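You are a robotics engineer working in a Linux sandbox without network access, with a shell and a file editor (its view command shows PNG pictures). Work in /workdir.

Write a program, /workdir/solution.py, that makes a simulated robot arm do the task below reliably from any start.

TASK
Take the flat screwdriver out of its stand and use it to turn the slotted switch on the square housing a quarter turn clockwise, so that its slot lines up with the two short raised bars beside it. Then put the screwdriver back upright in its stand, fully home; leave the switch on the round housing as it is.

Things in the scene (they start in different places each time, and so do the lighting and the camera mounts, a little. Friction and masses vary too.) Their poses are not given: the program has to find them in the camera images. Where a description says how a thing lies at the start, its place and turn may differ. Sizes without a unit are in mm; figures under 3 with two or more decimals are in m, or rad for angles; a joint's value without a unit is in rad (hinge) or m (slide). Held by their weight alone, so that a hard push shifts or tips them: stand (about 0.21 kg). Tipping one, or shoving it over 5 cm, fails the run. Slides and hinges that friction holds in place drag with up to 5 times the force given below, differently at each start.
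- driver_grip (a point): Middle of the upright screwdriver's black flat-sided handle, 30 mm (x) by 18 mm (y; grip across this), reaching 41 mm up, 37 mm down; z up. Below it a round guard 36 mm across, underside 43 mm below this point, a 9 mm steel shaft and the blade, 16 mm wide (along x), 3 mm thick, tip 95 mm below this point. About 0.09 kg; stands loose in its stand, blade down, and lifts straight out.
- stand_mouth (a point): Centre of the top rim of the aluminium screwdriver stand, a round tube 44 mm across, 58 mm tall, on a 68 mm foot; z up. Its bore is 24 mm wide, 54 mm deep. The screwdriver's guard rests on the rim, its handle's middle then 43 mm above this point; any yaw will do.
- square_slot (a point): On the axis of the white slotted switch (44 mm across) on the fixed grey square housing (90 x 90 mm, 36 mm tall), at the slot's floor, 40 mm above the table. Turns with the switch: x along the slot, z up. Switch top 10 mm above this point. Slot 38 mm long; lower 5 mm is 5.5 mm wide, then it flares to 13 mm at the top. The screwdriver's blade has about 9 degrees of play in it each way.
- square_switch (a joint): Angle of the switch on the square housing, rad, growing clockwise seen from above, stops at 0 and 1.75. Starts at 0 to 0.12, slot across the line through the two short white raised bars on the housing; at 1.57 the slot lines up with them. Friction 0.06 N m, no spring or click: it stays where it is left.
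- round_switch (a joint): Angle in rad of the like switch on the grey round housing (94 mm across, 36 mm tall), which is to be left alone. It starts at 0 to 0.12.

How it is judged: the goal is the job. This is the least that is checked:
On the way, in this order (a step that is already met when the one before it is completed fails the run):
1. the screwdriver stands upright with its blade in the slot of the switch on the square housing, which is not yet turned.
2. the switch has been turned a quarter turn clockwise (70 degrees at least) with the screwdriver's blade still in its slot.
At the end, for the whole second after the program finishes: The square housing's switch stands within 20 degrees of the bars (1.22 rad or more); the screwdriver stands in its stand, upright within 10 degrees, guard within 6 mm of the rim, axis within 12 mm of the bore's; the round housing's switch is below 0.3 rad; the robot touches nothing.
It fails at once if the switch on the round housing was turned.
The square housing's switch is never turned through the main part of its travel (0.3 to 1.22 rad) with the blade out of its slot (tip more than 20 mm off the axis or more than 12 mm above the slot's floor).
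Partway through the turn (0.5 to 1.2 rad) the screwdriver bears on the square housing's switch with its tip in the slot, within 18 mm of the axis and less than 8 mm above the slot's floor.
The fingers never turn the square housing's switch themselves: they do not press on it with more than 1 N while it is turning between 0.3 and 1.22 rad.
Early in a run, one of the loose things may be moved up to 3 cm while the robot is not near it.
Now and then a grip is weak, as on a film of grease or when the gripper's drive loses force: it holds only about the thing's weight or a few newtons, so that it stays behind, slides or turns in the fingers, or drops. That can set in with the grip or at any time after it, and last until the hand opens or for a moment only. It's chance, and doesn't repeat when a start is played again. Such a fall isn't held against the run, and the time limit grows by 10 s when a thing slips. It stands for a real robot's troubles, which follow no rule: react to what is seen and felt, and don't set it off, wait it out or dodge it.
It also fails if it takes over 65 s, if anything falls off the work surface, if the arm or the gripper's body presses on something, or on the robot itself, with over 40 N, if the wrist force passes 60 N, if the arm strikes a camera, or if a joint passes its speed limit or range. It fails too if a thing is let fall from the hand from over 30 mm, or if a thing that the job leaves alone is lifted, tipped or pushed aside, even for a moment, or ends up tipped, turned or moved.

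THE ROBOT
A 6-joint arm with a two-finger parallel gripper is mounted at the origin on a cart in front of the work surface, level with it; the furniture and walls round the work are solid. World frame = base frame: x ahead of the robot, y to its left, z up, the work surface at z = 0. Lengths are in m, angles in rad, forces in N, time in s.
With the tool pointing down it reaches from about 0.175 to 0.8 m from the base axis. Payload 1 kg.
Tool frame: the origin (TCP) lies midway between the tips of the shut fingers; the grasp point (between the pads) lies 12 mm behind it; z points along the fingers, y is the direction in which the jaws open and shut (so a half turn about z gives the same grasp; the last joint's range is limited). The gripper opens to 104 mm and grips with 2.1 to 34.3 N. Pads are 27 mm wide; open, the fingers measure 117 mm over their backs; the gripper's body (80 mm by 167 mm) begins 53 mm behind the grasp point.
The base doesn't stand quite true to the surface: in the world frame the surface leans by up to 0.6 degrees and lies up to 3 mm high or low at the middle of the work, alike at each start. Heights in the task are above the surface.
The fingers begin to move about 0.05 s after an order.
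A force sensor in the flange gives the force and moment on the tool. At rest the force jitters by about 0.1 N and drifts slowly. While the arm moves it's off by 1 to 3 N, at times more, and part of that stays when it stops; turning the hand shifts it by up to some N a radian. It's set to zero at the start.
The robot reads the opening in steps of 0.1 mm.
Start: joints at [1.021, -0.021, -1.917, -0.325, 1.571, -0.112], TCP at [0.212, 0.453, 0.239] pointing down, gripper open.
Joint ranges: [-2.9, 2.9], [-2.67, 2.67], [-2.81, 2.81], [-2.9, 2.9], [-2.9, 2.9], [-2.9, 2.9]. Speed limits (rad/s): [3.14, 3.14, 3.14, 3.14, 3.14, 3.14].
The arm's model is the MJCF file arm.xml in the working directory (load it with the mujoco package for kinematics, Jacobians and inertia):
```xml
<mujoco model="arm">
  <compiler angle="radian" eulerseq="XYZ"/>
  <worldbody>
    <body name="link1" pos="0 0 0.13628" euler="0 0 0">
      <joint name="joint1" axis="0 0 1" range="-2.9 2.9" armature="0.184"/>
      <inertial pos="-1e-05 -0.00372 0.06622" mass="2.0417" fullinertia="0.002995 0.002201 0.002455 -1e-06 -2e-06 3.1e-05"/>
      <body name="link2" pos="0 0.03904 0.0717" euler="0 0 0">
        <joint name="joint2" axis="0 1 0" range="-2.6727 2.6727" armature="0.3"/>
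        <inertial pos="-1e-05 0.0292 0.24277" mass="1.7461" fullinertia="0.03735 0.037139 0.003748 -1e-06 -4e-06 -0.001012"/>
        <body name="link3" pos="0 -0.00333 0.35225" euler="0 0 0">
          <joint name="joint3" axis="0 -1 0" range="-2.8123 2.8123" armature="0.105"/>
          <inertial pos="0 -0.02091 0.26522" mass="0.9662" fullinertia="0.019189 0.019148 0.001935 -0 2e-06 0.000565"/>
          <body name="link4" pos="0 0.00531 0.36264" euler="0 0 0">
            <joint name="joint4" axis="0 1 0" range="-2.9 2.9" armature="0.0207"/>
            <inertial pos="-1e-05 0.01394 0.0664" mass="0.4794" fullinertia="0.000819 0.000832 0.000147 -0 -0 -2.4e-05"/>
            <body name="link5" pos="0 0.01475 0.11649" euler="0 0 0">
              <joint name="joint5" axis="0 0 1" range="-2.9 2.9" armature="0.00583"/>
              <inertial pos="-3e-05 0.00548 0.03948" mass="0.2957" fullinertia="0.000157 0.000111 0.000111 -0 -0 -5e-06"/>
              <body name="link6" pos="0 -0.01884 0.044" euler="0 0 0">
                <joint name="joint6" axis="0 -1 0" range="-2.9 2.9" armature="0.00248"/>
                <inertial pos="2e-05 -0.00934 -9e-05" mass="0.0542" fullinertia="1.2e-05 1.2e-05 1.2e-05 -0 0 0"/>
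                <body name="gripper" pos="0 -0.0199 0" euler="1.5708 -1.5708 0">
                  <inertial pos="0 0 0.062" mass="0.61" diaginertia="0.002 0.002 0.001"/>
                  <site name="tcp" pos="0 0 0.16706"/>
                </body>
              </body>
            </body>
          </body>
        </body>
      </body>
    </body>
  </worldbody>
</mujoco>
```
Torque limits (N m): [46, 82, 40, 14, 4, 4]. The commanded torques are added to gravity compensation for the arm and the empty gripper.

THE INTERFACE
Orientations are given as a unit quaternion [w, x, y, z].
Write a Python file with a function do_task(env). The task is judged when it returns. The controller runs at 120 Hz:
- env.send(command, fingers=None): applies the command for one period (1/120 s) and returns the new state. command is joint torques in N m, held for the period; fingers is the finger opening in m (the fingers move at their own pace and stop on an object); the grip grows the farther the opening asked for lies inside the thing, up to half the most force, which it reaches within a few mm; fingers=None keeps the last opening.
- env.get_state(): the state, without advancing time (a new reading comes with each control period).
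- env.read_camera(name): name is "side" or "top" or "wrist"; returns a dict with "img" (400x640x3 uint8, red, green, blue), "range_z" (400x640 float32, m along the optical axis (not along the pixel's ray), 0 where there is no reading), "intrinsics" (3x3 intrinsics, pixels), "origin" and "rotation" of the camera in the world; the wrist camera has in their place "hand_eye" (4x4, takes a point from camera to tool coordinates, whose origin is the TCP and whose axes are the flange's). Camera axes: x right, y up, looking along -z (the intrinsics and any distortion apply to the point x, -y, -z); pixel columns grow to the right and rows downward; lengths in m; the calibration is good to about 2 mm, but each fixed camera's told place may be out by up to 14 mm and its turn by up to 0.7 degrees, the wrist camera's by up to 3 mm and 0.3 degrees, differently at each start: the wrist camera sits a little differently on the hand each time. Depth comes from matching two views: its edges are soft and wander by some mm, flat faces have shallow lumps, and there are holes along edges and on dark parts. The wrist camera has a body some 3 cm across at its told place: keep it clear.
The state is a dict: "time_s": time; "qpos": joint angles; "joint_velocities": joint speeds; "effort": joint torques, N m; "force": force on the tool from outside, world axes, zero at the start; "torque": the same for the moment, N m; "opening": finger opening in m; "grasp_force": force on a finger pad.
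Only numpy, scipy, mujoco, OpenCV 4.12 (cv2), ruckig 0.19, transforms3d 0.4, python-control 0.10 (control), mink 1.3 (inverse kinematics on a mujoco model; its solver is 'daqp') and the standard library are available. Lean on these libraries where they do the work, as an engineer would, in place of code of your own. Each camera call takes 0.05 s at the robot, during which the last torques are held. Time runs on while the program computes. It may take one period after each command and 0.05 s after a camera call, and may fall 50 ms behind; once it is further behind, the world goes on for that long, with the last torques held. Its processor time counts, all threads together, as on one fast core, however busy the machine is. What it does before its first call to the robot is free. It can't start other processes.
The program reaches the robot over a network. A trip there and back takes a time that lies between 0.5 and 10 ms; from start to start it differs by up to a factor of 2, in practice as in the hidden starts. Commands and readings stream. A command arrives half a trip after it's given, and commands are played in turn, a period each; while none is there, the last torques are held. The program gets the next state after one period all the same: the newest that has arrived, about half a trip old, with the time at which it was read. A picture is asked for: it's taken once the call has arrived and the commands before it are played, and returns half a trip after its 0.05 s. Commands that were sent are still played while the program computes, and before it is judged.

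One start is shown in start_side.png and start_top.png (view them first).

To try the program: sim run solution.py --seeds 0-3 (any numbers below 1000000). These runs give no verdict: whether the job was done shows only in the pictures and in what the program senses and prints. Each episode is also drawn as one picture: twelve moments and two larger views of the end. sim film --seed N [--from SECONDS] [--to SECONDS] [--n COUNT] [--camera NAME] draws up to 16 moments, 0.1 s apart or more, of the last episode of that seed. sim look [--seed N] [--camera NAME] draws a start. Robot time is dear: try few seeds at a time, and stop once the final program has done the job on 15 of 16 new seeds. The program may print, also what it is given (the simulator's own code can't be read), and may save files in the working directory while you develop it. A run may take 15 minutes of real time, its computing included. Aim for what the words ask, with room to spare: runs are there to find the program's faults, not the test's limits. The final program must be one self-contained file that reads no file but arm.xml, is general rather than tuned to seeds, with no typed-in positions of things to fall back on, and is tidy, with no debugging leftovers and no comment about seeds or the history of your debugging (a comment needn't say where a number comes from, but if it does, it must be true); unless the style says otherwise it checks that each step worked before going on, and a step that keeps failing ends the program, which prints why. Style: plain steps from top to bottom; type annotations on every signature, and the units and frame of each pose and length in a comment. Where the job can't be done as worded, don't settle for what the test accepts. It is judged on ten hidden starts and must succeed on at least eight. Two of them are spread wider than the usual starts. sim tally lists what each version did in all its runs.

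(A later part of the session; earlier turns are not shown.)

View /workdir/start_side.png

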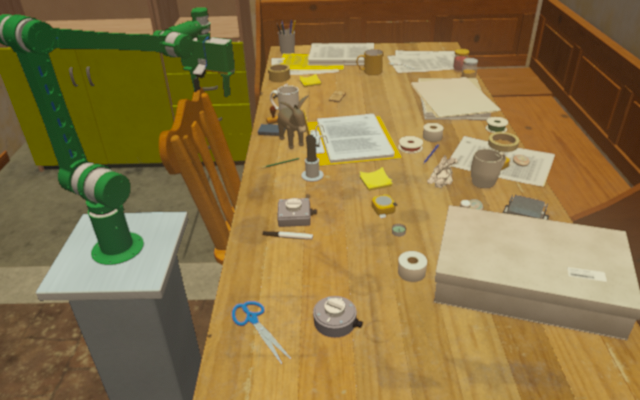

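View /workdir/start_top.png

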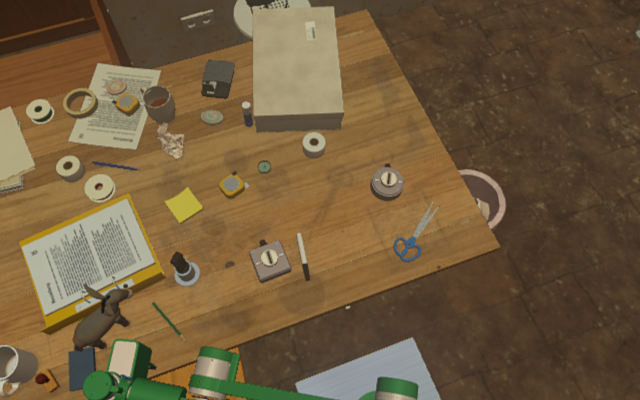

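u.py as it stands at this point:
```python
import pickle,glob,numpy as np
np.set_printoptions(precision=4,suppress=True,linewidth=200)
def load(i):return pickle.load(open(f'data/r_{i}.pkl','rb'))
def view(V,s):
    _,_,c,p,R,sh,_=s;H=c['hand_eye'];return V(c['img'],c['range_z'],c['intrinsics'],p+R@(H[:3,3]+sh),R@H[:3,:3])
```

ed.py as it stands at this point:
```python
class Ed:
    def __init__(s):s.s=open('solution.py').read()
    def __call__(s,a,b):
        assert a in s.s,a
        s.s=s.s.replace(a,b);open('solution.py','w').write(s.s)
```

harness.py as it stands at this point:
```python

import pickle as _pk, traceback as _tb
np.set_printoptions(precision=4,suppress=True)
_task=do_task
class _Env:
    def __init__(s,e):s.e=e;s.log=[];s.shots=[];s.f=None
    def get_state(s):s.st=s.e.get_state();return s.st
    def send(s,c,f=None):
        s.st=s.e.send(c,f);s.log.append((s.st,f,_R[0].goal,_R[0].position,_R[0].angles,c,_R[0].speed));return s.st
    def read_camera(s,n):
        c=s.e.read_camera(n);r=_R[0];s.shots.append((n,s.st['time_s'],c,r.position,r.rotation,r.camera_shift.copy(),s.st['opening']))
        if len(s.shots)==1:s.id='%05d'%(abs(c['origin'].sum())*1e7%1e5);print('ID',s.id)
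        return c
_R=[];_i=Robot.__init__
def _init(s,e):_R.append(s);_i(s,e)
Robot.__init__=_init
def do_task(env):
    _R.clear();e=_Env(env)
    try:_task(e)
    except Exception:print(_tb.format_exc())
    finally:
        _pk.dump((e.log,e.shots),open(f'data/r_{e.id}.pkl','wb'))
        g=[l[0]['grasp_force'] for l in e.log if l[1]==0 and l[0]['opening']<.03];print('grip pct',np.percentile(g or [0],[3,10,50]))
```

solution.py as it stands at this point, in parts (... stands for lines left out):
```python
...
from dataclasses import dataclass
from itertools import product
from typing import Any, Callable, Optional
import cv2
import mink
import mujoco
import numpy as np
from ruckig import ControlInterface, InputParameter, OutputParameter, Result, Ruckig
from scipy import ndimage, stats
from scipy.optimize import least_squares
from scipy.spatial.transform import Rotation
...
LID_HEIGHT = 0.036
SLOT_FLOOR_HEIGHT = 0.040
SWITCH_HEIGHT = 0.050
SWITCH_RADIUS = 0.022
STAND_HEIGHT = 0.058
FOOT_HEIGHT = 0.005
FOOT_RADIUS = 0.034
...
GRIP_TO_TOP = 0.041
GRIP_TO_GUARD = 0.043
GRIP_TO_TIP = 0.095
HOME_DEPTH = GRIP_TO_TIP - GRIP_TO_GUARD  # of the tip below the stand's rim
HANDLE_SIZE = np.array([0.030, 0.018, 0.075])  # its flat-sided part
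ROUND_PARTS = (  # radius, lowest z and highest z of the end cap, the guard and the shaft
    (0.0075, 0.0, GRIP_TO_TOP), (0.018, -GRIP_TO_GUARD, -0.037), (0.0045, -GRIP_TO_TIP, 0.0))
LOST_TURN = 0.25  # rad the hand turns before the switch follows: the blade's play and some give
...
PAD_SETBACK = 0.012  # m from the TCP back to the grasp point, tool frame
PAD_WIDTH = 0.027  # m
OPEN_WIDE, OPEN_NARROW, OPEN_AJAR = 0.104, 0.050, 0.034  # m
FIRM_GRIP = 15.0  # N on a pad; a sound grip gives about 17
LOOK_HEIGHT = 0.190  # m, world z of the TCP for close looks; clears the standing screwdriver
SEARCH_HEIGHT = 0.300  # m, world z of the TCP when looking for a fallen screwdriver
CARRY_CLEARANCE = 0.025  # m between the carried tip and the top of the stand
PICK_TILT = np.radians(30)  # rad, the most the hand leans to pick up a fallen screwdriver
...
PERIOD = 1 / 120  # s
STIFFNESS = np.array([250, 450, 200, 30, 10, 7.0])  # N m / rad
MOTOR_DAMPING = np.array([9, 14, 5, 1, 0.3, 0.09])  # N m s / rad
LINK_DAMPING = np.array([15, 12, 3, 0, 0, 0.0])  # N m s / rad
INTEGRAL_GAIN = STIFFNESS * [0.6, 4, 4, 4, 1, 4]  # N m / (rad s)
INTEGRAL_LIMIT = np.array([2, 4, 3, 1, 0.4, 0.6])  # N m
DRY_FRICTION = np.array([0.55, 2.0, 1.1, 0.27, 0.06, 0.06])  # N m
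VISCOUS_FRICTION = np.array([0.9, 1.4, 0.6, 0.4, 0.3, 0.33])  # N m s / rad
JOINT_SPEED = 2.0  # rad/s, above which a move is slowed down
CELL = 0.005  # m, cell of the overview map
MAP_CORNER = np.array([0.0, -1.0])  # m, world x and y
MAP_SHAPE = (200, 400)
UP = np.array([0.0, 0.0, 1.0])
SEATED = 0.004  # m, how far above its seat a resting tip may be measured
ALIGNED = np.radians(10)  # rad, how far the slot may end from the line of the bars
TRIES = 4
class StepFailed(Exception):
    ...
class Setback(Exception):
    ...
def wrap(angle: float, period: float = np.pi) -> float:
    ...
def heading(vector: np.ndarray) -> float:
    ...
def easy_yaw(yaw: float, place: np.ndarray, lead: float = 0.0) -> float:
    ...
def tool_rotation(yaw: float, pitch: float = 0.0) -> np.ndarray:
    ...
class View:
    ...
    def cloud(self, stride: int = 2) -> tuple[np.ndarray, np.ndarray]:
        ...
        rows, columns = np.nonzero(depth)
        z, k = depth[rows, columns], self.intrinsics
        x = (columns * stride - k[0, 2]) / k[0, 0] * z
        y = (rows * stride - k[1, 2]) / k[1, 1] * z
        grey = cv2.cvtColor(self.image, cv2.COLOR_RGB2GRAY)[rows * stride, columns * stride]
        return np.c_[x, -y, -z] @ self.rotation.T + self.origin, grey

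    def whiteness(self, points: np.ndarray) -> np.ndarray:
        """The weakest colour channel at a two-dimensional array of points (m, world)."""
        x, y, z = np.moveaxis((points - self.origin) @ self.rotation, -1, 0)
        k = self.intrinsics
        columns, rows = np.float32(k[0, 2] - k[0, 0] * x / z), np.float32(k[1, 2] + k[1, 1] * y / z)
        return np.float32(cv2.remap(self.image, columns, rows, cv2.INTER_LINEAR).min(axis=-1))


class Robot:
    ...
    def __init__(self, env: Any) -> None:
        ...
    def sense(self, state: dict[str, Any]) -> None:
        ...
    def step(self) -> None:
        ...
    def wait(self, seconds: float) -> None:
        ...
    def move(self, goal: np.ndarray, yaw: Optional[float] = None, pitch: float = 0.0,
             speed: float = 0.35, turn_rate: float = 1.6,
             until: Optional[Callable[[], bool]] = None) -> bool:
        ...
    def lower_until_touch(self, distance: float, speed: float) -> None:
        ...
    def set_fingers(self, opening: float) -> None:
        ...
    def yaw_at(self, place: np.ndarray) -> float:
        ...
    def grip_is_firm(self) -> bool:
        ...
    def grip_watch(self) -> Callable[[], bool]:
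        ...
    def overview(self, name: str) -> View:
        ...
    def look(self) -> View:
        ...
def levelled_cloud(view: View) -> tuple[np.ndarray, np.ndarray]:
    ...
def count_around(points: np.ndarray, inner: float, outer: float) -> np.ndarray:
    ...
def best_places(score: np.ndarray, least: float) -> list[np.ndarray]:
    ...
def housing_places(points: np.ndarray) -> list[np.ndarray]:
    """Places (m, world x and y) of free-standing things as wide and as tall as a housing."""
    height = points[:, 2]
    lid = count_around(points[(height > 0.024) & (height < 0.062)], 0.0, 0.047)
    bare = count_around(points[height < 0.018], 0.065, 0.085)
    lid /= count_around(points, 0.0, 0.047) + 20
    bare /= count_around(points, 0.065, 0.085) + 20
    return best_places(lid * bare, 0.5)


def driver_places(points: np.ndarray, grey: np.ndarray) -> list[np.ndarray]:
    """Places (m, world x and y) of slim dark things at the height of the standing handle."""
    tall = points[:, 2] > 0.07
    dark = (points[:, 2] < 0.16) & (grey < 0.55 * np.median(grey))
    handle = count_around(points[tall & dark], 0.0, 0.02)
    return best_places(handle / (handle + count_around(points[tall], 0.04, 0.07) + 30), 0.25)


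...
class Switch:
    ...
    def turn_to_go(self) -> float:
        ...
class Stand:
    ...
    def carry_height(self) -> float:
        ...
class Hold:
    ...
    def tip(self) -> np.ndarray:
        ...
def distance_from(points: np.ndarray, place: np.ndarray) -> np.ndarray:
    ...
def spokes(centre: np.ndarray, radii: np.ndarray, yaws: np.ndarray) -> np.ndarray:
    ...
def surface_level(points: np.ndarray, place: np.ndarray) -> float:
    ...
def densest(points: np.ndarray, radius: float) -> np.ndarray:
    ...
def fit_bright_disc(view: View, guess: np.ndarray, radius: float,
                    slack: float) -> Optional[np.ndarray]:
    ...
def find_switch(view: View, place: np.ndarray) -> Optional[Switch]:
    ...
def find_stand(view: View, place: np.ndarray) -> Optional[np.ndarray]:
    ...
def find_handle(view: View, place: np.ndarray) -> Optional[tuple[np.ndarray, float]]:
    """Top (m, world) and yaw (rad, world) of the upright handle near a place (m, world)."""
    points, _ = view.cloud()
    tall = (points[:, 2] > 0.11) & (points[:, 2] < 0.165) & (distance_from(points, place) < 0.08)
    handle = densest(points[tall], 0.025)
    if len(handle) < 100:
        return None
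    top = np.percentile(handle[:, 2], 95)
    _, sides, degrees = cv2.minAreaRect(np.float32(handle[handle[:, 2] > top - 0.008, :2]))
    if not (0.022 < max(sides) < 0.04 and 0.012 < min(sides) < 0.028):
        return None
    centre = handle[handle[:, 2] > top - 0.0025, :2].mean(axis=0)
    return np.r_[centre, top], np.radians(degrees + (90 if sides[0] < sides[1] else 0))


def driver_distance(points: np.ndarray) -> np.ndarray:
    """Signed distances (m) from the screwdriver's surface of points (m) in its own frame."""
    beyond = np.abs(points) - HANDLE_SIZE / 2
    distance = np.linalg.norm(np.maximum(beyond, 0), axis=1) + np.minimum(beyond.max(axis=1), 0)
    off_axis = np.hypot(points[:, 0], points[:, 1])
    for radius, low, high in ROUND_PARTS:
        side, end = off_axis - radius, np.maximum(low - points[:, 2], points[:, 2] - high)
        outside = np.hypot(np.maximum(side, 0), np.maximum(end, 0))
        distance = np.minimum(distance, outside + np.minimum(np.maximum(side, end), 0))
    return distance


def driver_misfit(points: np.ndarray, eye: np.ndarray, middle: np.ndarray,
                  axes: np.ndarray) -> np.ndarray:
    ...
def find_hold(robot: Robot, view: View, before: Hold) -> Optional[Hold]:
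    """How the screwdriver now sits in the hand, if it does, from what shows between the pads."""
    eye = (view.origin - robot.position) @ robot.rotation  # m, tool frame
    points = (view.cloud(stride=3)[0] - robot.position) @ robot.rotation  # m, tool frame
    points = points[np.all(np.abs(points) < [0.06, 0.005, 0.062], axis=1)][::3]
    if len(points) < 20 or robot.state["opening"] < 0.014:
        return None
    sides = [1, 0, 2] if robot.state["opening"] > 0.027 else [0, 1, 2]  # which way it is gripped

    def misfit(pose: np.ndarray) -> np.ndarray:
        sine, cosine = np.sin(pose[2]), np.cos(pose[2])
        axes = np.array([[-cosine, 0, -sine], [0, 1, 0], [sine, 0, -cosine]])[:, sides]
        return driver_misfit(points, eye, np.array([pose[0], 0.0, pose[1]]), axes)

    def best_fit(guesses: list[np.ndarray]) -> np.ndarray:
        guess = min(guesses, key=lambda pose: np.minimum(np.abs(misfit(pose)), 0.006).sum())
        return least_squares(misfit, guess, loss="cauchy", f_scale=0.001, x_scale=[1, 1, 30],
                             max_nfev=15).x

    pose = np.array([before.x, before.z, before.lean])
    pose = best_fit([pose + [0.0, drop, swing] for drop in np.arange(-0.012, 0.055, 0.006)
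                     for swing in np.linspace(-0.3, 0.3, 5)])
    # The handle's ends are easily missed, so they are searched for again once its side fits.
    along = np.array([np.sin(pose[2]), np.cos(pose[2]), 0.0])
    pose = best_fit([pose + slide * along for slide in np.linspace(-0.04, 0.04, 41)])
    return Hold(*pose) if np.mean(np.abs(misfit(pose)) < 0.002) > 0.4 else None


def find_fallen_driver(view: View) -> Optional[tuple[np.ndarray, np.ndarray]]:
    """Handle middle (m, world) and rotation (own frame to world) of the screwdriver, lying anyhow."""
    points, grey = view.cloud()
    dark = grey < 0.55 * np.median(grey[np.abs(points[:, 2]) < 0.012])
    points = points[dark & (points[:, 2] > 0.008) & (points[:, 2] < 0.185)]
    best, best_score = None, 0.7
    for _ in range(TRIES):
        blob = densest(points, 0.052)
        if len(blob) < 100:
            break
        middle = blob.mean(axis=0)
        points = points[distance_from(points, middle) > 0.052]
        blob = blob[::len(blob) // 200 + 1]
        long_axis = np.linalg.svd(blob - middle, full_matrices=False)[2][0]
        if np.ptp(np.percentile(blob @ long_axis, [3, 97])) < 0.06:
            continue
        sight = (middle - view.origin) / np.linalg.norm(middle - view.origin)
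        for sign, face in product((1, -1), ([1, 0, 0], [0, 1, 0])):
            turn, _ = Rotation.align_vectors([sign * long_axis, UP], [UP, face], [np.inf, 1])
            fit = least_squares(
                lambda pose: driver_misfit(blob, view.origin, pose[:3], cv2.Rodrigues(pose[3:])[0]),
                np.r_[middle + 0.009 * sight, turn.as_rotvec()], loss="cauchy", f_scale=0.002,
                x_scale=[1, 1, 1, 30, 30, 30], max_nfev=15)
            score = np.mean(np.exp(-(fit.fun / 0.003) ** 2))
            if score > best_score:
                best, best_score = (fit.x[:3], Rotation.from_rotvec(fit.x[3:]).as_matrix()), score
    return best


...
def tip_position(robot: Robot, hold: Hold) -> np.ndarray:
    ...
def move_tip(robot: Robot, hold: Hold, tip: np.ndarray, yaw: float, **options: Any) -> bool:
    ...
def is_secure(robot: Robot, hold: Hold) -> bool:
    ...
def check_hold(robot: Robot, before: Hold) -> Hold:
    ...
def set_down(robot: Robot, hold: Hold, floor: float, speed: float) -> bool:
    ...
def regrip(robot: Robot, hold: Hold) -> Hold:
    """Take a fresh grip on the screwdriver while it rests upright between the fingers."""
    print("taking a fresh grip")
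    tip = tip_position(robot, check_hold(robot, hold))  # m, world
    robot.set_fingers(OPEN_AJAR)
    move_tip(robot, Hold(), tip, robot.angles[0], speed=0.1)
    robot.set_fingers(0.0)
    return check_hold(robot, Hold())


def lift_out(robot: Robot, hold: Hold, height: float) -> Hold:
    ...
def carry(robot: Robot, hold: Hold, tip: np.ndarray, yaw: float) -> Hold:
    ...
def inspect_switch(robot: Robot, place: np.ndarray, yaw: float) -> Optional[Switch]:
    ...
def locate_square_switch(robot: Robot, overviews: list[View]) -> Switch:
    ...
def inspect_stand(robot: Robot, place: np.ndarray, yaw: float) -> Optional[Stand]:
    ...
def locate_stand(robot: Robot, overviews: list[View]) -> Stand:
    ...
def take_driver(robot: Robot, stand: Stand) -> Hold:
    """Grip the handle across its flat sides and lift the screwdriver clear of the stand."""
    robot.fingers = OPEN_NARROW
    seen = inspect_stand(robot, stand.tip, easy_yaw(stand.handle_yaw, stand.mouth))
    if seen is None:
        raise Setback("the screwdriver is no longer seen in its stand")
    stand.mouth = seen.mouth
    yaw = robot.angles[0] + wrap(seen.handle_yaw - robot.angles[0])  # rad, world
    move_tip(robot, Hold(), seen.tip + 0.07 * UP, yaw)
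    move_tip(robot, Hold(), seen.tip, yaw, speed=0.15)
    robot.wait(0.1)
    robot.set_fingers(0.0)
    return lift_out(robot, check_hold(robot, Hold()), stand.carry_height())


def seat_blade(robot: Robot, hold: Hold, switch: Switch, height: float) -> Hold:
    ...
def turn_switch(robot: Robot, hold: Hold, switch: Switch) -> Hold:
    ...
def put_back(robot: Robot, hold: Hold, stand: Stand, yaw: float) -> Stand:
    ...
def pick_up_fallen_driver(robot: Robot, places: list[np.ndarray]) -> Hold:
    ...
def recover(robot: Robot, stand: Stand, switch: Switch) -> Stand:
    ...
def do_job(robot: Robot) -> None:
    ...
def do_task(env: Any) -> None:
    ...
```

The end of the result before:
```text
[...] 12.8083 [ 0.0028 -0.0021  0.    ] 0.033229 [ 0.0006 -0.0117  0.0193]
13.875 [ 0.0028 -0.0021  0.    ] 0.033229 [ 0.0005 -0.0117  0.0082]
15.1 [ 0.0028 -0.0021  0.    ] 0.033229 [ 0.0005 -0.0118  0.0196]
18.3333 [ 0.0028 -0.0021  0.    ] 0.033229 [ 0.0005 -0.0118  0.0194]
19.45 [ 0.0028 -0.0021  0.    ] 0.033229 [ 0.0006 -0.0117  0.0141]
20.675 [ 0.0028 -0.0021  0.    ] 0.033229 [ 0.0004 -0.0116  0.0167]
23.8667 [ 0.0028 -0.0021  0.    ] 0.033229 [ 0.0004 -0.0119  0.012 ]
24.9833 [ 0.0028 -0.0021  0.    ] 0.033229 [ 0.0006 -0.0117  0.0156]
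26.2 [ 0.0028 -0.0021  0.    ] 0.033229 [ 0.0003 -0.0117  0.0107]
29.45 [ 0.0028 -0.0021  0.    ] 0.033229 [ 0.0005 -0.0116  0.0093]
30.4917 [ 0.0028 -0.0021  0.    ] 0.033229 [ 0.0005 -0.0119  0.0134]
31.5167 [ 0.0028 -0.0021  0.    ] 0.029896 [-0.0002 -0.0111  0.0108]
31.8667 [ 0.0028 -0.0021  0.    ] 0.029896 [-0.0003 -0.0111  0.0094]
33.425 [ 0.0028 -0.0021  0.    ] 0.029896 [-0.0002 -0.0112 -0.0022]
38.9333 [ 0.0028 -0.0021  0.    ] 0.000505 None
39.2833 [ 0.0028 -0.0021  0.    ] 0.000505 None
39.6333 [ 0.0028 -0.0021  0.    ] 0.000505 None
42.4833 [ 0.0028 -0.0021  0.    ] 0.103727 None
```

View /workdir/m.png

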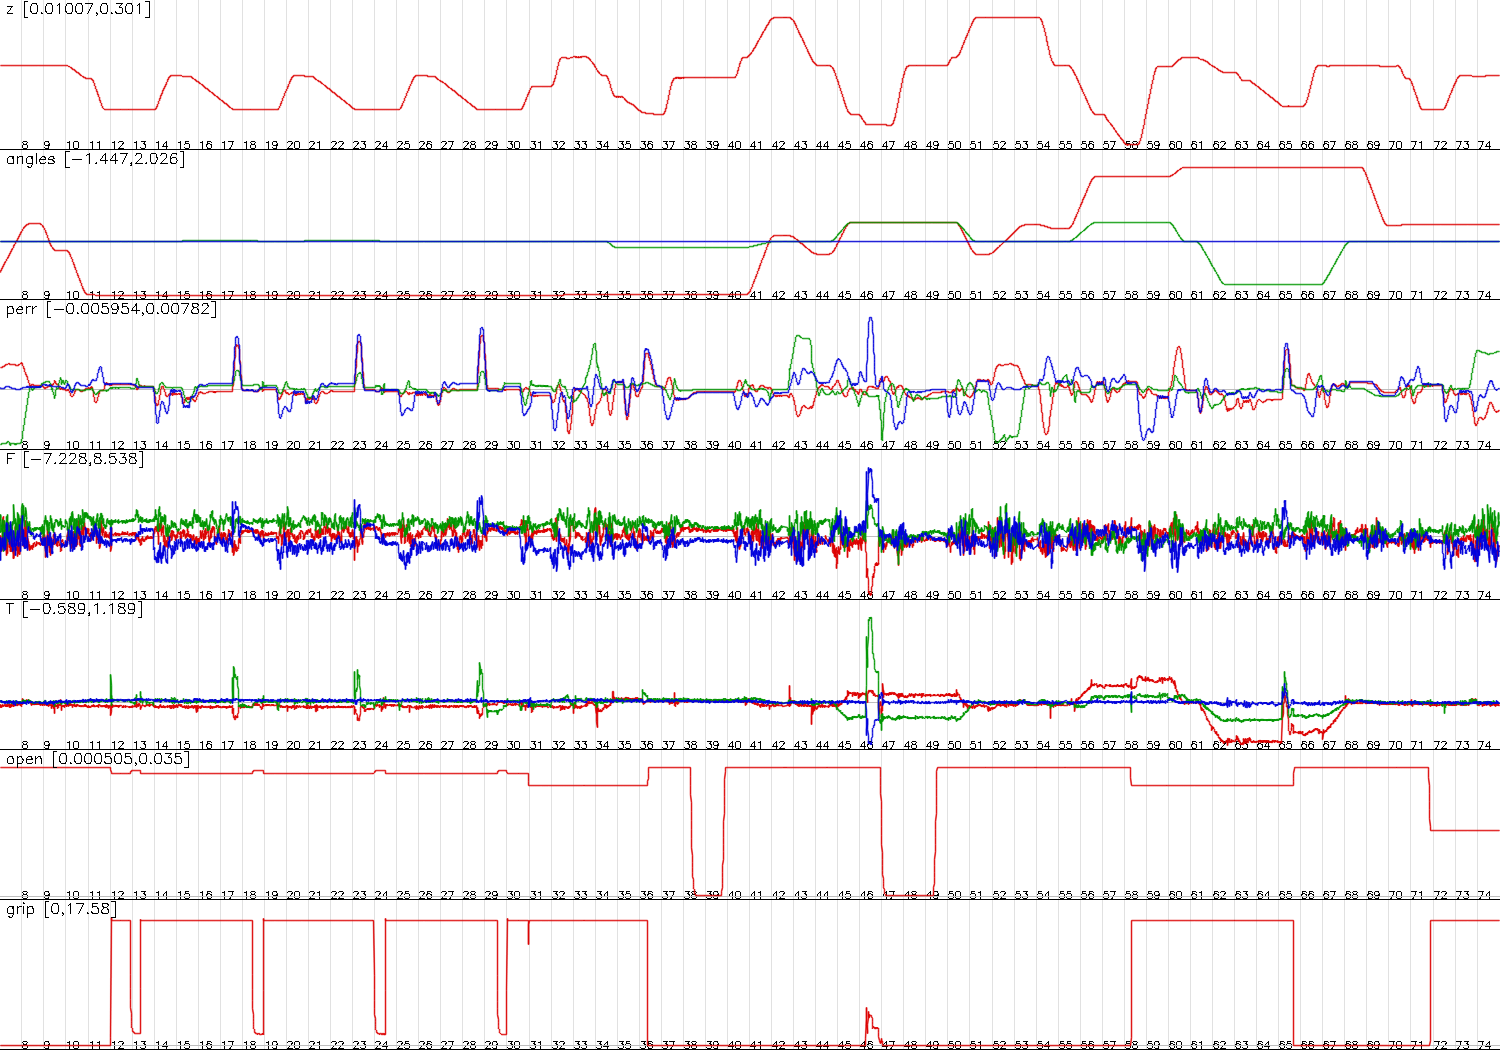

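```bash
cd /workdir; python - <<'E'
from u import *
import solution as S,matplotlib.pyplot as P
log,sh=load('30861');f,a=P.subplots(2,3,figsize=(19,10));a=a.ravel()
for j,k in enumerate((5,6)):
    v=view(S.View,sh[k]);print(S.find_handle(v,sh[k][3]));X,g=v.cloud();X=X[(S.distance_from(X,sh[k][3])<.08)&(X[:,2]>.11)&(X[:,2]<.165)]
    a[j].imshow(v.image);a[3+j].scatter(X[:,0],X[:,1],c=X[:,2],s=6);a[3+j].set_aspect(1)
v=view(S.View,sh[25]);a[2].imshow(v.image);print(S.find_fallen_driver(v));print([l[3] for l in log if 46.4<l[0]['time_s']<46.41],[l[3] for l in log if 58.2<l[0]['time_s']<58.21])
P.tight_layout();P.savefig('m.png')
E
sim film --seed 14 --from 42 --to 59 --n 12 --camera wrist
```

View /workdir/m.png

```text
(array([0.412 , 0.2027, 0.1444]), np.float64(2.9097124158990844))
(array([0.4114, 0.2014, 0.1442]), np.float64(1.6945634261497233))
(array([ 0.6428, -0.2262,  0.0135]), array([[-0.2139,  0.5044,  0.8366],
       [-0.0518, -0.8611,  0.5059],
       [ 0.9755,  0.0649,  0.2103]]))
[array([ 0.6379, -0.23  ,  0.0557])] [array([0.5131, 0.1847, 0.0101])]
picture: /workdir/pics/part_1_14.png
```

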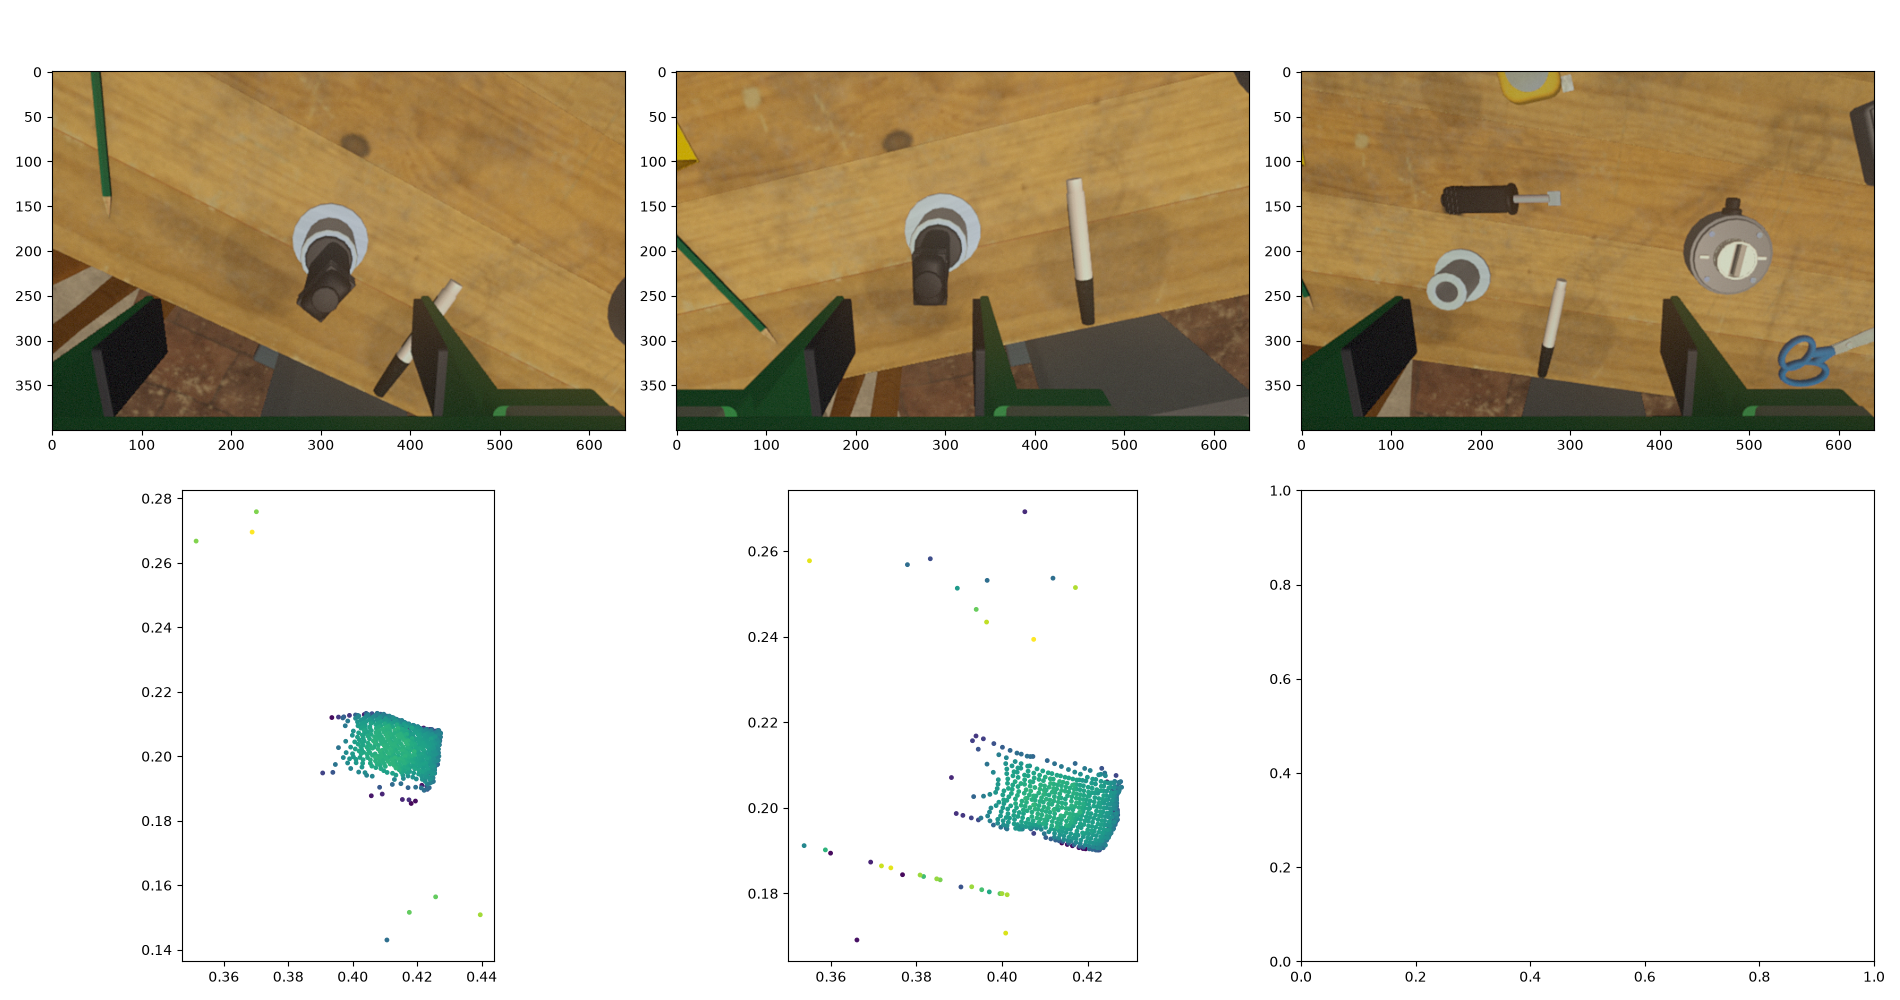

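```bash
cd /workdir; cp solution.py old2.py; python - <<'E'
from ed import Ed;rep=Ed()
s=rep.s
rep(s[s.index("    _, sides, degrees = cv2"):s.index("\n\ndef driver_distance")],'''    # Fit the tightest rectangle round the top, leaving out stray points.
    yaws = np.radians(np.arange(0, 180, 2))
    spread = handle[handle[:, 2] > top - 0.008, :2] @ [np.cos(yaws), np.sin(yaws)]
    width = np.ptp(np.percentile(spread, [2, 98], axis=0), axis=0)  # m, along each yaw
    thickness = np.roll(width, len(yaws) // 2)  # m, square to it
    best = np.argmin(np.where(width > thickness, width * thickness, np.inf))
    if np.abs([width[best], thickness[best]] - HANDLE_SIZE[:2]).max() > 0.008:
        return None
    centre = handle[np.abs(handle[:, 2] - top) < 0.0025, :2].mean(axis=0)
    return np.r_[centre, top], float(yaws[best])
''')
rep('robot.state["opening"] < 0.014:','not 0.014 < robot.state["opening"] < 0.037:')
rep('''    points = points[dark & (points[:, 2] > 0.008) & (points[:, 2] < 0.185)]
''','''    raised = (points[:, 2] > 0.008) & (points[:, 2] < 0.185)
    points, bright = points[raised & dark], points[raised & ~dark]
''')
rep('''            if score > best_score:
                best, best_score = (fit.x[:3], Rotation.from_rotvec(fit.x[3:]).as_matrix()), score
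''','''            place, axes = fit.x[:3], cv2.Rodrigues(fit.x[3:])[0]
            # A housing's dark side can fit as well, but it is low down and has no shaft.
            if score > best_score and (place[2] > STAND_HEIGHT or shows_shaft(bright, place, axes)):
                best, best_score = (place, axes), score
''')
rep("def find_fallen_driver(",'''def shows_shaft(points: np.ndarray, middle: np.ndarray, axes: np.ndarray) -> bool:
    """Whether points run along the shaft of a screwdriver posed at middle and axes (m, world)."""
    x, y, z = ((points - middle) @ axes).T
    stretches, _ = np.histogram(-z[np.hypot(x, y) < 0.009], 5, (GRIP_TO_GUARD, GRIP_TO_TIP))
    return np.count_nonzero(stretches) >= 3


def find_fallen_driver(''')
rep('''    robot.set_fingers(0.0)
    return lift_out(''','''    robot.set_fingers(0.0)
    if abs(robot.state["opening"] - HANDLE_SIZE[1]) > 0.004:
        robot.set_fingers(OPEN_NARROW)
        raise Setback("the fingers did not close on the handle's flat sides")
    return lift_out(''')
E
sed -i "s/c=s.e.read_camera(n);r=_R\[0\];s.shots.append((n,s.st\['time_s'\],c,/c=s.e.read_camera(n);r=_R[0];s.shots.append((n,s.st['time_s'],c,/; s/_pk.dump((e.log,e.shots),/_pk.dump((e.log,e.shots[:32]),/" harness.py
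python - <<'E'
from u import *
import solution as S,old2 as O,time
for f in sorted(glob.glob('data/r_*')):
    log,shots=pickle.load(open(f,'rb'));o=[]
    for s in shots:
        if s[0]!='wrist' or s[6]<.04:continue
        v=view(S.View,s);a=S.find_handle(v,s[3]);b=O.find_handle(v,s[3])
        if a or b:o.append((a and round(np.degrees(a[1])),b and round(np.degrees(b[1])%180)))
        t=time.time();a=S.find_fallen_driver(v);t=time.time()-t;b=O.find_fallen_driver(v)
        if (a or b) and not(a and abs(a[0][2]-.103)<.006):print('   ',s[1],s[3][2].round(2),a and a[0],b and b[0],round(t,2))
    print(f[7:12],o)
E
```

```text
    24.1583 0.3 [0.4634 0.0937 0.0169] [0.4634 0.0937 0.0169] 0.11
    25.4583 0.19 [0.4625 0.0934 0.0167] [0.4625 0.0934 0.0167] 0.05
04135 [(134, 140), (134, 134), (38, 34), (26, 26), (162, 157)]
04423 [(160, 155), (160, 160), (154, 159)]
14472 [(54, 49), (54, 49), (100, 97)]
    3.825 0.18 None [ 0.6327 -0.3338  0.0276] 0.06
28131 [(138, 139), (142, 140), (138, 138)]
    27.125 0.3 [ 0.4894 -0.2525  0.0215] [ 0.4894 -0.2525  0.0215] 0.09
    28.4917 0.19 [ 0.4852 -0.2531  0.0207] [ 0.4852 -0.2531  0.0207] 0.1
29494 [(42, 45), (46, 45), (34, 33)]
    2.7583 0.19 [ 0.6411 -0.1462  0.0089] [ 0.6373 -0.1351  0.0139] 0.1
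    4.625 0.19 [0.5946 0.2209 0.0609] [0.5945 0.2199 0.0544] 0.11
30222 [(30, 34), (30, 28), (26, 27)]
    4.5083 0.19 None [ 0.7014 -0.2334  0.009 ] 0.1
    42.4833 0.3 [0.5108 0.1903 0.0143] [ 0.6428 -0.2262  0.0135] 0.15
30861 [(164, 167), (168, 97)]
    20.375 0.3 [0.6367 0.1145 0.0145] [0.6367 0.1145 0.0145] 0.11
    21.7417 0.19 [0.6363 0.117  0.014 ] [0.6363 0.117  0.014 ] 0.12
51163 [(156, 155), (156, 157), (30, 26), (24, 26), (134, 133)]
    3.6833 0.19 None [ 0.6201 -0.2813  0.0224] 0.05
    9.0667 0.18 [0.3436 0.0701 0.002 ] [0.3436 0.0701 0.002 ] 0.1
51735 [(166, 168), (172, 167), (166, 168)]
56414 [(170, 167), (166, 167), (166, 166)]
    3.0333 0.19 [ 0.4559 -0.1323  0.0194] [ 0.4496 -0.1341  0.0272] 0.06
    4.35 0.19 None [ 0.6159 -0.0624  0.0189] 0.06
    27.975 0.19 [ 0.4728 -0.1276  0.0153] [ 0.4588 -0.1253  0.0191] 0.1
57049 [(26, 30), (22, 23), (106, 99)]
    5.1 0.19 [ 0.6752 -0.0777  0.0155] [ 0.6608 -0.0796  0.021 ] 0.08
    22.2667 0.3 [0.5551 0.1911 0.012 ] [0.5551 0.1911 0.012 ] 0.1
    23.5667 0.19 [0.5544 0.1891 0.0121] [0.5544 0.1891 0.0121] 0.1
    38.75 0.19 [ 0.6693 -0.087   0.016 ] [ 0.6602 -0.083   0.0201] 0.06
64784 [(154, 157), (156, 24), (30, 29), (28, 30), (122, 122)]
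    3.5333 0.19 [ 0.4665 -0.0438  0.0182] [ 0.4665 -0.0438  0.0182] 0.09
70114 [(112, 117), (116, 116), (120, 114)]
    4.5 0.19 None [0.5446 0.0187 0.0261] 0.11
    6.3667 0.19 None [0.5495 0.0204 0.0233] 0.06
73028 [(70, 70), (68, 71), (72, 71)]
75732 [(140, 143), (142, 142), (136, 140)]
```

```bash
cd /workdir; cp solution.py old2.py; python - <<'E'
from ed import Ed;rep=Ed()
s=rep.s
rep(s[s.index("def shows_shaft"):s.index("def find_fallen_driver")],"")
rep('''    dark = grey < 0.55 * np.median(grey[np.abs(points[:, 2]) < 0.012])
    raised = (points[:, 2] > 0.008) & (points[:, 2] < 0.185)
    points, bright = points[raised & dark], points[raised & ~dark]
''','''    dark = 0.55 * np.median(grey[np.abs(points[:, 2]) < 0.012])
    points = points[(grey < dark) & (points[:, 2] > 0.008) & (points[:, 2] < 0.185)]
    body = HANDLE_SIZE * list(product(np.linspace(-0.4, 0.4, 5), repeat=3))  # m, fills the handle
''')
rep('''            # A housing's dark side can fit as well, but it is low down and has no shaft.
            if score > best_score and (place[2] > STAND_HEIGHT or shows_shaft(bright, place, axes)):
''','''            # A housing's shaded side can fit too, but then the handle would not be dark all over.
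            posed = place + body @ axes.T  # m, world
            solid = np.mean((view.whiteness(posed[None]) < dark) & (posed[:, 2] > -0.003))
            if score > best_score and solid > 0.9:
''')
E
sed 's/^            if score > best_score and solid > 0.9:/            if score>.7:LOG.append((round(score,2),round(solid,2),place))\n&/; s/^TRIES = 4/TRIES=4;LOG=[]/' solution.py > dbg.py
python - <<'E'
from u import *
import dbg as S
for f in sorted(glob.glob('data/r_*')):
    log,shots=pickle.load(open(f,'rb'));o=[]
    for s in shots:
        if s[0]!='wrist' or s[6]<.1:continue
        v=view(S.View,s);S.LOG.clear();a=S.find_fallen_driver(v)
        if S.LOG:print(f[7:12],s[1],a and a[0],*sorted({f'{l[0]}/{l[1]}' for l in S.LOG}))
E
```

```text
04135 6.7583 [0.4769 0.2845 0.1033] 0.72/0.87 0.72/0.93 0.79/1.0 0.93/1.0
04135 24.1583 [0.4634 0.0937 0.0169] 0.77/0.96 0.83/1.0 0.9/0.99
04135 25.4583 [0.4625 0.0934 0.0167] 0.71/0.96 0.77/0.96 0.83/1.0 0.89/1.0
04423 7.425 [0.4278 0.3432 0.1023] 0.77/0.96 0.81/0.99 0.84/0.99 0.86/0.96 0.86/0.99 0.92/0.96 0.92/0.97
14472 6.5917 [0.5908 0.2635 0.1023] 0.79/1.0 0.8/0.22 0.87/0.4 0.89/0.44 0.89/0.46 0.93/1.0
28131 3.825 None 0.71/0.2 0.71/0.21 0.72/0.16
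28131 8.25 [0.4729 0.2323 0.1018] 0.72/0.99 0.89/1.0
29494 9.0417 [0.4499 0.3137 0.1035] 0.71/0.79 0.72/0.98 0.88/1.0
29494 27.125 [ 0.4894 -0.2525  0.0215] 0.75/0.27 0.76/0.94 0.77/0.22 0.81/0.22 0.81/0.26 0.81/1.0 0.82/1.0
29494 28.4917 [ 0.4852 -0.2531  0.0207] 0.74/0.96 0.85/1.0 0.93/1.0
30222 2.7583 None 0.71/0.13 0.71/0.28 0.73/0.21
30222 4.625 None 0.71/0.88 0.71/0.9
30222 6.1083 [0.5988 0.2229 0.0994] 0.73/0.93 0.73/1.0 0.84/1.0 0.93/1.0
30861 4.5083 None 0.78/0.63
30861 8.7083 [0.4104 0.2017 0.1028] 0.7/0.98 0.72/0.95 0.76/0.99 0.82/0.54 0.83/0.5 0.88/0.99 0.91/0.46 0.91/0.48
30861 42.4833 [0.5108 0.1903 0.0143] 0.71/0.9 0.76/0.9 0.82/1.0 0.83/0.86 0.88/0.88 0.88/0.92 0.89/1.0 0.91/0.82
51163 7.25 [0.5018 0.2512 0.1028] 0.78/0.82 0.8/1.0 0.93/1.0
51163 20.375 [0.6367 0.1145 0.0145] 0.72/0.88 0.75/0.91 0.84/1.0 0.91/1.0
51163 21.7417 [0.6363 0.117  0.014 ] 0.74/0.79 0.8/0.89 0.91/0.94
51735 3.6833 None 0.72/0.17
51735 7.9083 [0.5169 0.2411 0.1021] 0.71/0.78 0.73/1.0 0.91/1.0
56414 7.5833 [0.6198 0.1556 0.1004] 0.73/0.94 0.75/1.0 0.89/0.99 0.9/1.0
57049 3.0333 None 0.79/0.38 0.81/0.29 0.82/0.12 0.83/0.14
57049 4.35 None 0.7/0.23 0.72/0.14 0.75/0.27
57049 7.8417 [0.5253 0.2118 0.0999] 0.75/0.99 0.84/0.29 0.86/0.3 0.87/0.97 0.91/0.3 0.91/0.99 0.94/0.26
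64784 5.1 None 0.7/0.39 0.71/0.25 0.73/0.26 0.79/0.26
64784 7.1167 [0.5136 0.318  0.1   ] 0.74/0.9 0.75/0.86 0.75/0.99 0.9/1.0
64784 22.2667 [0.5551 0.1911 0.012 ] 0.73/0.33 0.74/0.86 0.76/0.14 0.76/0.33 0.78/0.81 0.82/1.0 0.89/1.0
64784 23.5667 [0.5544 0.1891 0.0121] 0.72/0.88 0.76/0.8 0.85/0.55 0.86/0.5 0.86/1.0 0.9/0.62 0.9/0.63 0.92/1.0
70114 3.5333 None 0.73/0.19 0.74/0.18 0.78/0.14 0.84/0.89 0.88/0.82 0.88/0.9 0.93/0.79
70114 5.075 [0.4846 0.1175 0.1059] 0.71/0.23 0.73/0.28 0.75/0.22 0.76/0.17 0.84/1.0 0.85/0.99 0.94/1.0
70114 6.95 [0.4806 0.1201 0.1066] 0.77/0.96 0.8/0.95 0.8/1.0 0.88/1.0
70114 8.425 [0.4835 0.1211 0.1059] 0.71/0.9 0.73/0.87 0.75/1.0 0.93/1.0
73028 4.5 None 0.76/0.18 0.77/0.2 0.78/0.14
73028 6.3667 None 0.72/0.1 0.73/0.2
73028 8.0833 [0.4311 0.2994 0.1007] 0.77/1.0 0.86/0.59 0.87/0.4 0.87/0.43 0.87/0.58 0.92/1.0
75732 6.5083 [0.461  0.1187 0.103 ] 0.8/0.13 0.8/0.18 0.81/0.13 0.82/0.3 0.9/1.0
```

```bash
cd /workdir; python - <<'E'
from ed import Ed;rep=Ed()
rep('''    def whiteness(self, points: np.ndarray) -> np.ndarray:
        """The weakest colour channel at a two-dimensional array of points (m, world)."""
''','''    def colours(self, points: np.ndarray) -> np.ndarray:
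        """The picture's colours at a two-dimensional array of points (m, world)."""
''')
rep('''cv2.INTER_LINEAR).min(axis=-1))
''','''cv2.INTER_LINEAR))

    def whiteness(self, points: np.ndarray) -> np.ndarray:
        """The weakest colour channel at points (m, world), which sets white apart from wood."""
        return self.colours(points).min(axis=-1)
''')
rep("(view.whiteness(posed[None]) < dark) & (posed[:, 2] > -0.003))","view.colours(posed[None]).mean(axis=-1) < dark)")
rep("solid > 0.9:","solid > 0.85 and posed[:, 2].min() > -0.005:")
E
sed 's/^            if score > best_score and solid > 0/            if score>.7:LOG.append((round(score,2),round(solid,2),place))\n&/; s/^TRIES = 4/TRIES=4;LOG=[]/' solution.py > dbg.py
python - <<'E'
from u import *
import dbg as S
for f in sorted(glob.glob('data/r_*')):
    log,shots=pickle.load(open(f,'rb'));o=[]
    for s in shots:
        if s[0]!='wrist' or s[6]<.1:continue
        v=view(S.View,s);S.LOG.clear();a=S.find_fallen_driver(v)
        near=lambda l:a is not None and np.linalg.norm(l[2]-a[0])<.04
        if S.LOG:print(f[7:12],s[1],a and a[0],max([f'{l[0]}/{l[1]}' for l in S.LOG if near(l)],default=''),'other',max([f'{l[1]}/{l[0]} {l[2]}' for l in S.LOG if not near(l)],default=''))
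E
```

```text
04135 6.7583 [0.4769 0.2845 0.1033] 0.93/0.99 other 
04135 24.1583 [0.4634 0.0937 0.0169] 0.9/0.97 other 
04135 25.4583 [0.4625 0.0934 0.0167] 0.89/1.0 other 
04423 7.425 [0.4278 0.3432 0.1023] 0.92/0.92 other 0.99/0.84 [0.4361 0.5194 0.0465]
14472 6.5917 [0.5908 0.2635 0.1023] 0.93/1.0 other 0.38/0.89 [0.6131 0.0135 0.019 ]
28131 3.825 None  other 0.18/0.71 [ 0.6306 -0.3184  0.0231]
28131 8.25 [0.4729 0.2323 0.1018] 0.89/1.0 other 
29494 9.0417 [0.4499 0.3137 0.1035] 0.88/1.0 other 
29494 27.125 [ 0.4894 -0.2525  0.0215] 0.82/1.0 other 0.29/0.81 [ 0.6463 -0.2676  0.0178]
29494 28.4917 [ 0.4852 -0.2531  0.0207] 0.93/1.0 other 
30222 2.7583 None  other 0.18/0.71 [ 0.6411 -0.1462  0.0089]
30222 4.625 None  other 0.74/0.71 [0.5946 0.2209 0.0609]
30222 6.1083 [0.5988 0.2229 0.0994] 0.93/1.0 other 
30861 4.5083 None  other 0.15/0.78 [ 0.7016 -0.2337  0.009 ]
30861 8.7083 [0.4104 0.2017 0.1028] 0.88/0.9 other 0.32/0.83 [ 0.3983  0.4163 -0.    ]
30861 42.4833 [0.5108 0.1903 0.0143] 0.89/0.98 other 0.89/0.88 [ 0.6458 -0.231   0.0179]
51163 7.25 [0.5018 0.2512 0.1028] 0.93/1.0 other 
51163 20.375 [0.6367 0.1145 0.0145] 0.91/1.0 other 
51163 21.7417 None  other 0.6/0.91 [0.6363 0.117  0.014 ]
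51735 3.6833 None  other 0.17/0.72 [ 0.6201 -0.2813  0.0224]
51735 7.9083 [0.5169 0.2411 0.1021] 0.91/1.0 other 
56414 7.5833 [0.6198 0.1556 0.1004] 0.9/0.95 other 
57049 3.0333 None  other 0.26/0.81 [ 0.4559 -0.1323  0.0194]
57049 4.35 None  other 0.26/0.75 [ 0.6159 -0.0624  0.0189]
57049 7.8417 [0.5253 0.2118 0.0999] 0.91/0.99 other 0.28/0.86 [ 0.5634 -0.0406  0.0216]
64784 5.1 None  other 0.26/0.73 [ 0.6304 -0.2141  0.0269]
64784 7.1167 [0.5136 0.318  0.1   ] 0.9/1.0 other 
64784 22.2667 [0.5551 0.1911 0.012 ] 0.89/1.0 other 0.28/0.76 [ 0.6388 -0.0437  0.0157]
64784 23.5667 [0.5544 0.1891 0.0121] 0.92/1.0 other 0.59/0.9 [ 0.6415 -0.0442  0.016 ]
70114 3.5333 [ 0.4661 -0.0382  0.022 ] 0.93/0.78 other 0.18/0.73 [ 0.5905 -0.2368  0.0242]
70114 5.075 [0.4846 0.1175 0.1059] 0.94/1.0 other 0.25/0.73 [ 0.4909 -0.0115  0.0262]
70114 6.95 [0.4806 0.1201 0.1066] 0.88/1.0 other 
70114 8.425 [0.4835 0.1211 0.1059] 0.93/0.99 other 
73028 4.5 None  other 0.16/0.76 [0.5501 0.0103 0.0234]
73028 6.3667 None  other 0.18/0.73 [0.5495 0.0204 0.0233]
73028 8.0833 [0.4311 0.2994 0.1007] 0.92/1.0 other 0.58/0.86 [0.5325 0.063  0.0179]
75732 6.5083 [0.461  0.1187 0.103 ] 0.9/1.0 other 0.27/0.82 [ 0.5881 -0.0277  0.0157]
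```

```bash
cd /workdir; python - <<'E'
from ed import Ed;rep=Ed()
rep('''    def colours(self, points: np.ndarray) -> np.ndarray:
        """The picture's colours at a two-dimensional array of points (m, world)."""
''','''    def whiteness(self, points: np.ndarray) -> np.ndarray:
        """The weakest colour channel at a two-dimensional array of points (m, world)."""
''')
rep('''cv2.INTER_LINEAR))

    def whiteness(self, points: np.ndarray) -> np.ndarray:
        """The weakest colour channel at points (m, world), which sets white apart from wood."""
        return self.colours(points).min(axis=-1)
''','''cv2.INTER_LINEAR).min(axis=-1))
''')
s=rep.s
rep(s[s.index("    points, grey = view.cloud()\n    dark"):s.index("    best, best_score = None")],'''    cloud, grey = view.cloud()
    shade = grey / np.median(grey[np.abs(cloud[:, 2]) < 0.012])  # 1 is as bright as the surface
    raised = (cloud[:, 2] > 0.008) & (cloud[:, 2] < 0.185)
    cloud, shade = cloud[raised], shade[raised]
    points = cloud[shade < 0.55]
''')
s=rep.s
rep(s[s.index("            place, axes = fit.x[:3]"):s.index("    return best\n")],'''            # A housing's shaded side can fit too, but then its bright lid lies over the fit.
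            over = shade[(distance_from(cloud, fit.x) < 0.012) & (cloud[:, 2] > fit.x[2])]
            if score > best_score and len(over) > 0 and np.percentile(over, 75) < 0.65:
                best, best_score = (fit.x[:3], cv2.Rodrigues(fit.x[3:])[0]), score
''')
E
sed 's/^            if score > best_score and len/            if score>.7 and len(over):LOG.append((round(score,2),round(np.percentile(over, 75),2),fit.x[:3]))\n&/; s/^TRIES = 4/TRIES=4;LOG=[]/' solution.py > dbg.py
python - <<'E'
from u import *
import dbg as S
for f in sorted(glob.glob('data/r_*')):
    log,shots=pickle.load(open(f,'rb'));o=[]
    for s in shots:
        if s[0]!='wrist' or s[6]<.1:continue
        v=view(S.View,s);S.LOG.clear();a=S.find_fallen_driver(v)
        near=lambda l:a is not None and np.linalg.norm(l[2]-a[0])<.04
        if S.LOG:print(f[7:12],s[1],a and a[0],max([f'{l[0]}/{l[1]}' for l in S.LOG if near(l)],default=''),'other',min([f'{l[1]}/{l[0]} {l[2]}' for l in S.LOG if not near(l)],default=''))
E
```

```text
04135 6.7583 [0.4769 0.2845 0.1033] 0.93/0.47 other 
04135 24.1583 [0.4634 0.0937 0.0169] 0.9/0.49 other 
04135 25.4583 [0.4625 0.0934 0.0167] 0.89/0.49 other 
04423 7.425 [0.4278 0.3432 0.1023] 0.92/0.49 other 0.6/0.84 [0.4361 0.5194 0.0465]
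14472 6.5917 [0.5908 0.2635 0.1023] 0.93/0.27 other 0.89/0.87 [0.6093 0.0141 0.0207]
28131 3.825 None  other 1.01/0.71 [ 0.6306 -0.3184  0.0231]
28131 8.25 [0.4729 0.2323 0.1018] 0.89/0.35 other 
29494 9.0417 [0.4499 0.3137 0.1035] 0.88/0.38 other 
29494 27.125 [ 0.4894 -0.2525  0.0215] 0.82/0.26 other 1.15/0.81 [ 0.6463 -0.2676  0.0178]
29494 28.4917 [ 0.4852 -0.2531  0.0207] 0.93/0.26 other 
30222 2.7583 None  other 0.94/0.71 [ 0.6411 -0.1462  0.0089]
30222 4.625 [0.5945 0.2199 0.0544] 0.71/0.47 other 
30222 6.1083 [0.5988 0.2229 0.0994] 0.93/0.28 other 
30861 4.5083 [ 0.7014 -0.2334  0.009 ] 0.78/0.6 other 
30861 8.7083 [ 0.4002  0.4148 -0.0004] 0.91/0.56 other 0.56/0.76 [0.4105 0.2018 0.1022]
30861 42.4833 [ 0.6428 -0.2262  0.0135] 0.91/0.53 other 0.41/0.71 [0.5152 0.1845 0.0098]
51163 7.25 [0.5018 0.2512 0.1028] 0.93/0.45 other 
51163 20.375 [0.6367 0.1145 0.0145] 0.91/0.49 other 
51163 21.7417 [0.6363 0.117  0.014 ] 0.91/0.58 other 
51735 3.6833 None  other 1.23/0.72 [ 0.6201 -0.2813  0.0224]
51735 7.9083 [0.5169 0.2411 0.1021] 0.91/0.45 other 
56414 7.5833 [0.6198 0.1556 0.1004] 0.9/0.48 other 
57049 3.0333 None  other 0.92/0.79 [ 0.4713 -0.1355  0.0152]
57049 4.35 None  other 0.92/0.7 [ 0.6174 -0.0643  0.0244]
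57049 7.8417 [0.5253 0.2118 0.0999] 0.91/0.27 other 0.89/0.84 [ 0.5653 -0.0347  0.0226]
64784 5.1 None  other 1.02/0.7 [ 0.6752 -0.0777  0.0155]
64784 7.1167 [0.5136 0.318  0.1   ] 0.9/0.33 other 
64784 22.2667 [0.5551 0.1911 0.012 ] 0.89/0.35 other 0.98/0.76 [ 0.6388 -0.0437  0.0157]
64784 23.5667 [0.5544 0.1891 0.0121] 0.92/0.42 other 0.97/0.9 [ 0.6415 -0.0442  0.016 ]
70114 3.5333 [ 0.4665 -0.0438  0.0182] 0.93/0.48 other 1.2/0.73 [ 0.5905 -0.2368  0.0242]
70114 5.075 [0.4846 0.1175 0.1059] 0.94/0.28 other 1.18/0.73 [ 0.4909 -0.0115  0.0262]
70114 6.95 [0.4806 0.1201 0.1066] 0.88/0.25 other 
70114 8.425 [0.4835 0.1211 0.1059] 0.93/0.37 other 
73028 4.5 None  other 1.19/0.76 [0.5501 0.0103 0.0234]
73028 6.3667 None  other 1.21/0.73 [0.5495 0.0204 0.0233]
73028 8.0833 [0.4311 0.2994 0.1007] 0.92/0.47 other 1.07/0.86 [0.5325 0.063  0.0179]
75732 6.5083 [0.461  0.1187 0.103 ] 0.9/0.42 other 1.14/0.8 [ 0.5896 -0.0338  0.0211]
```

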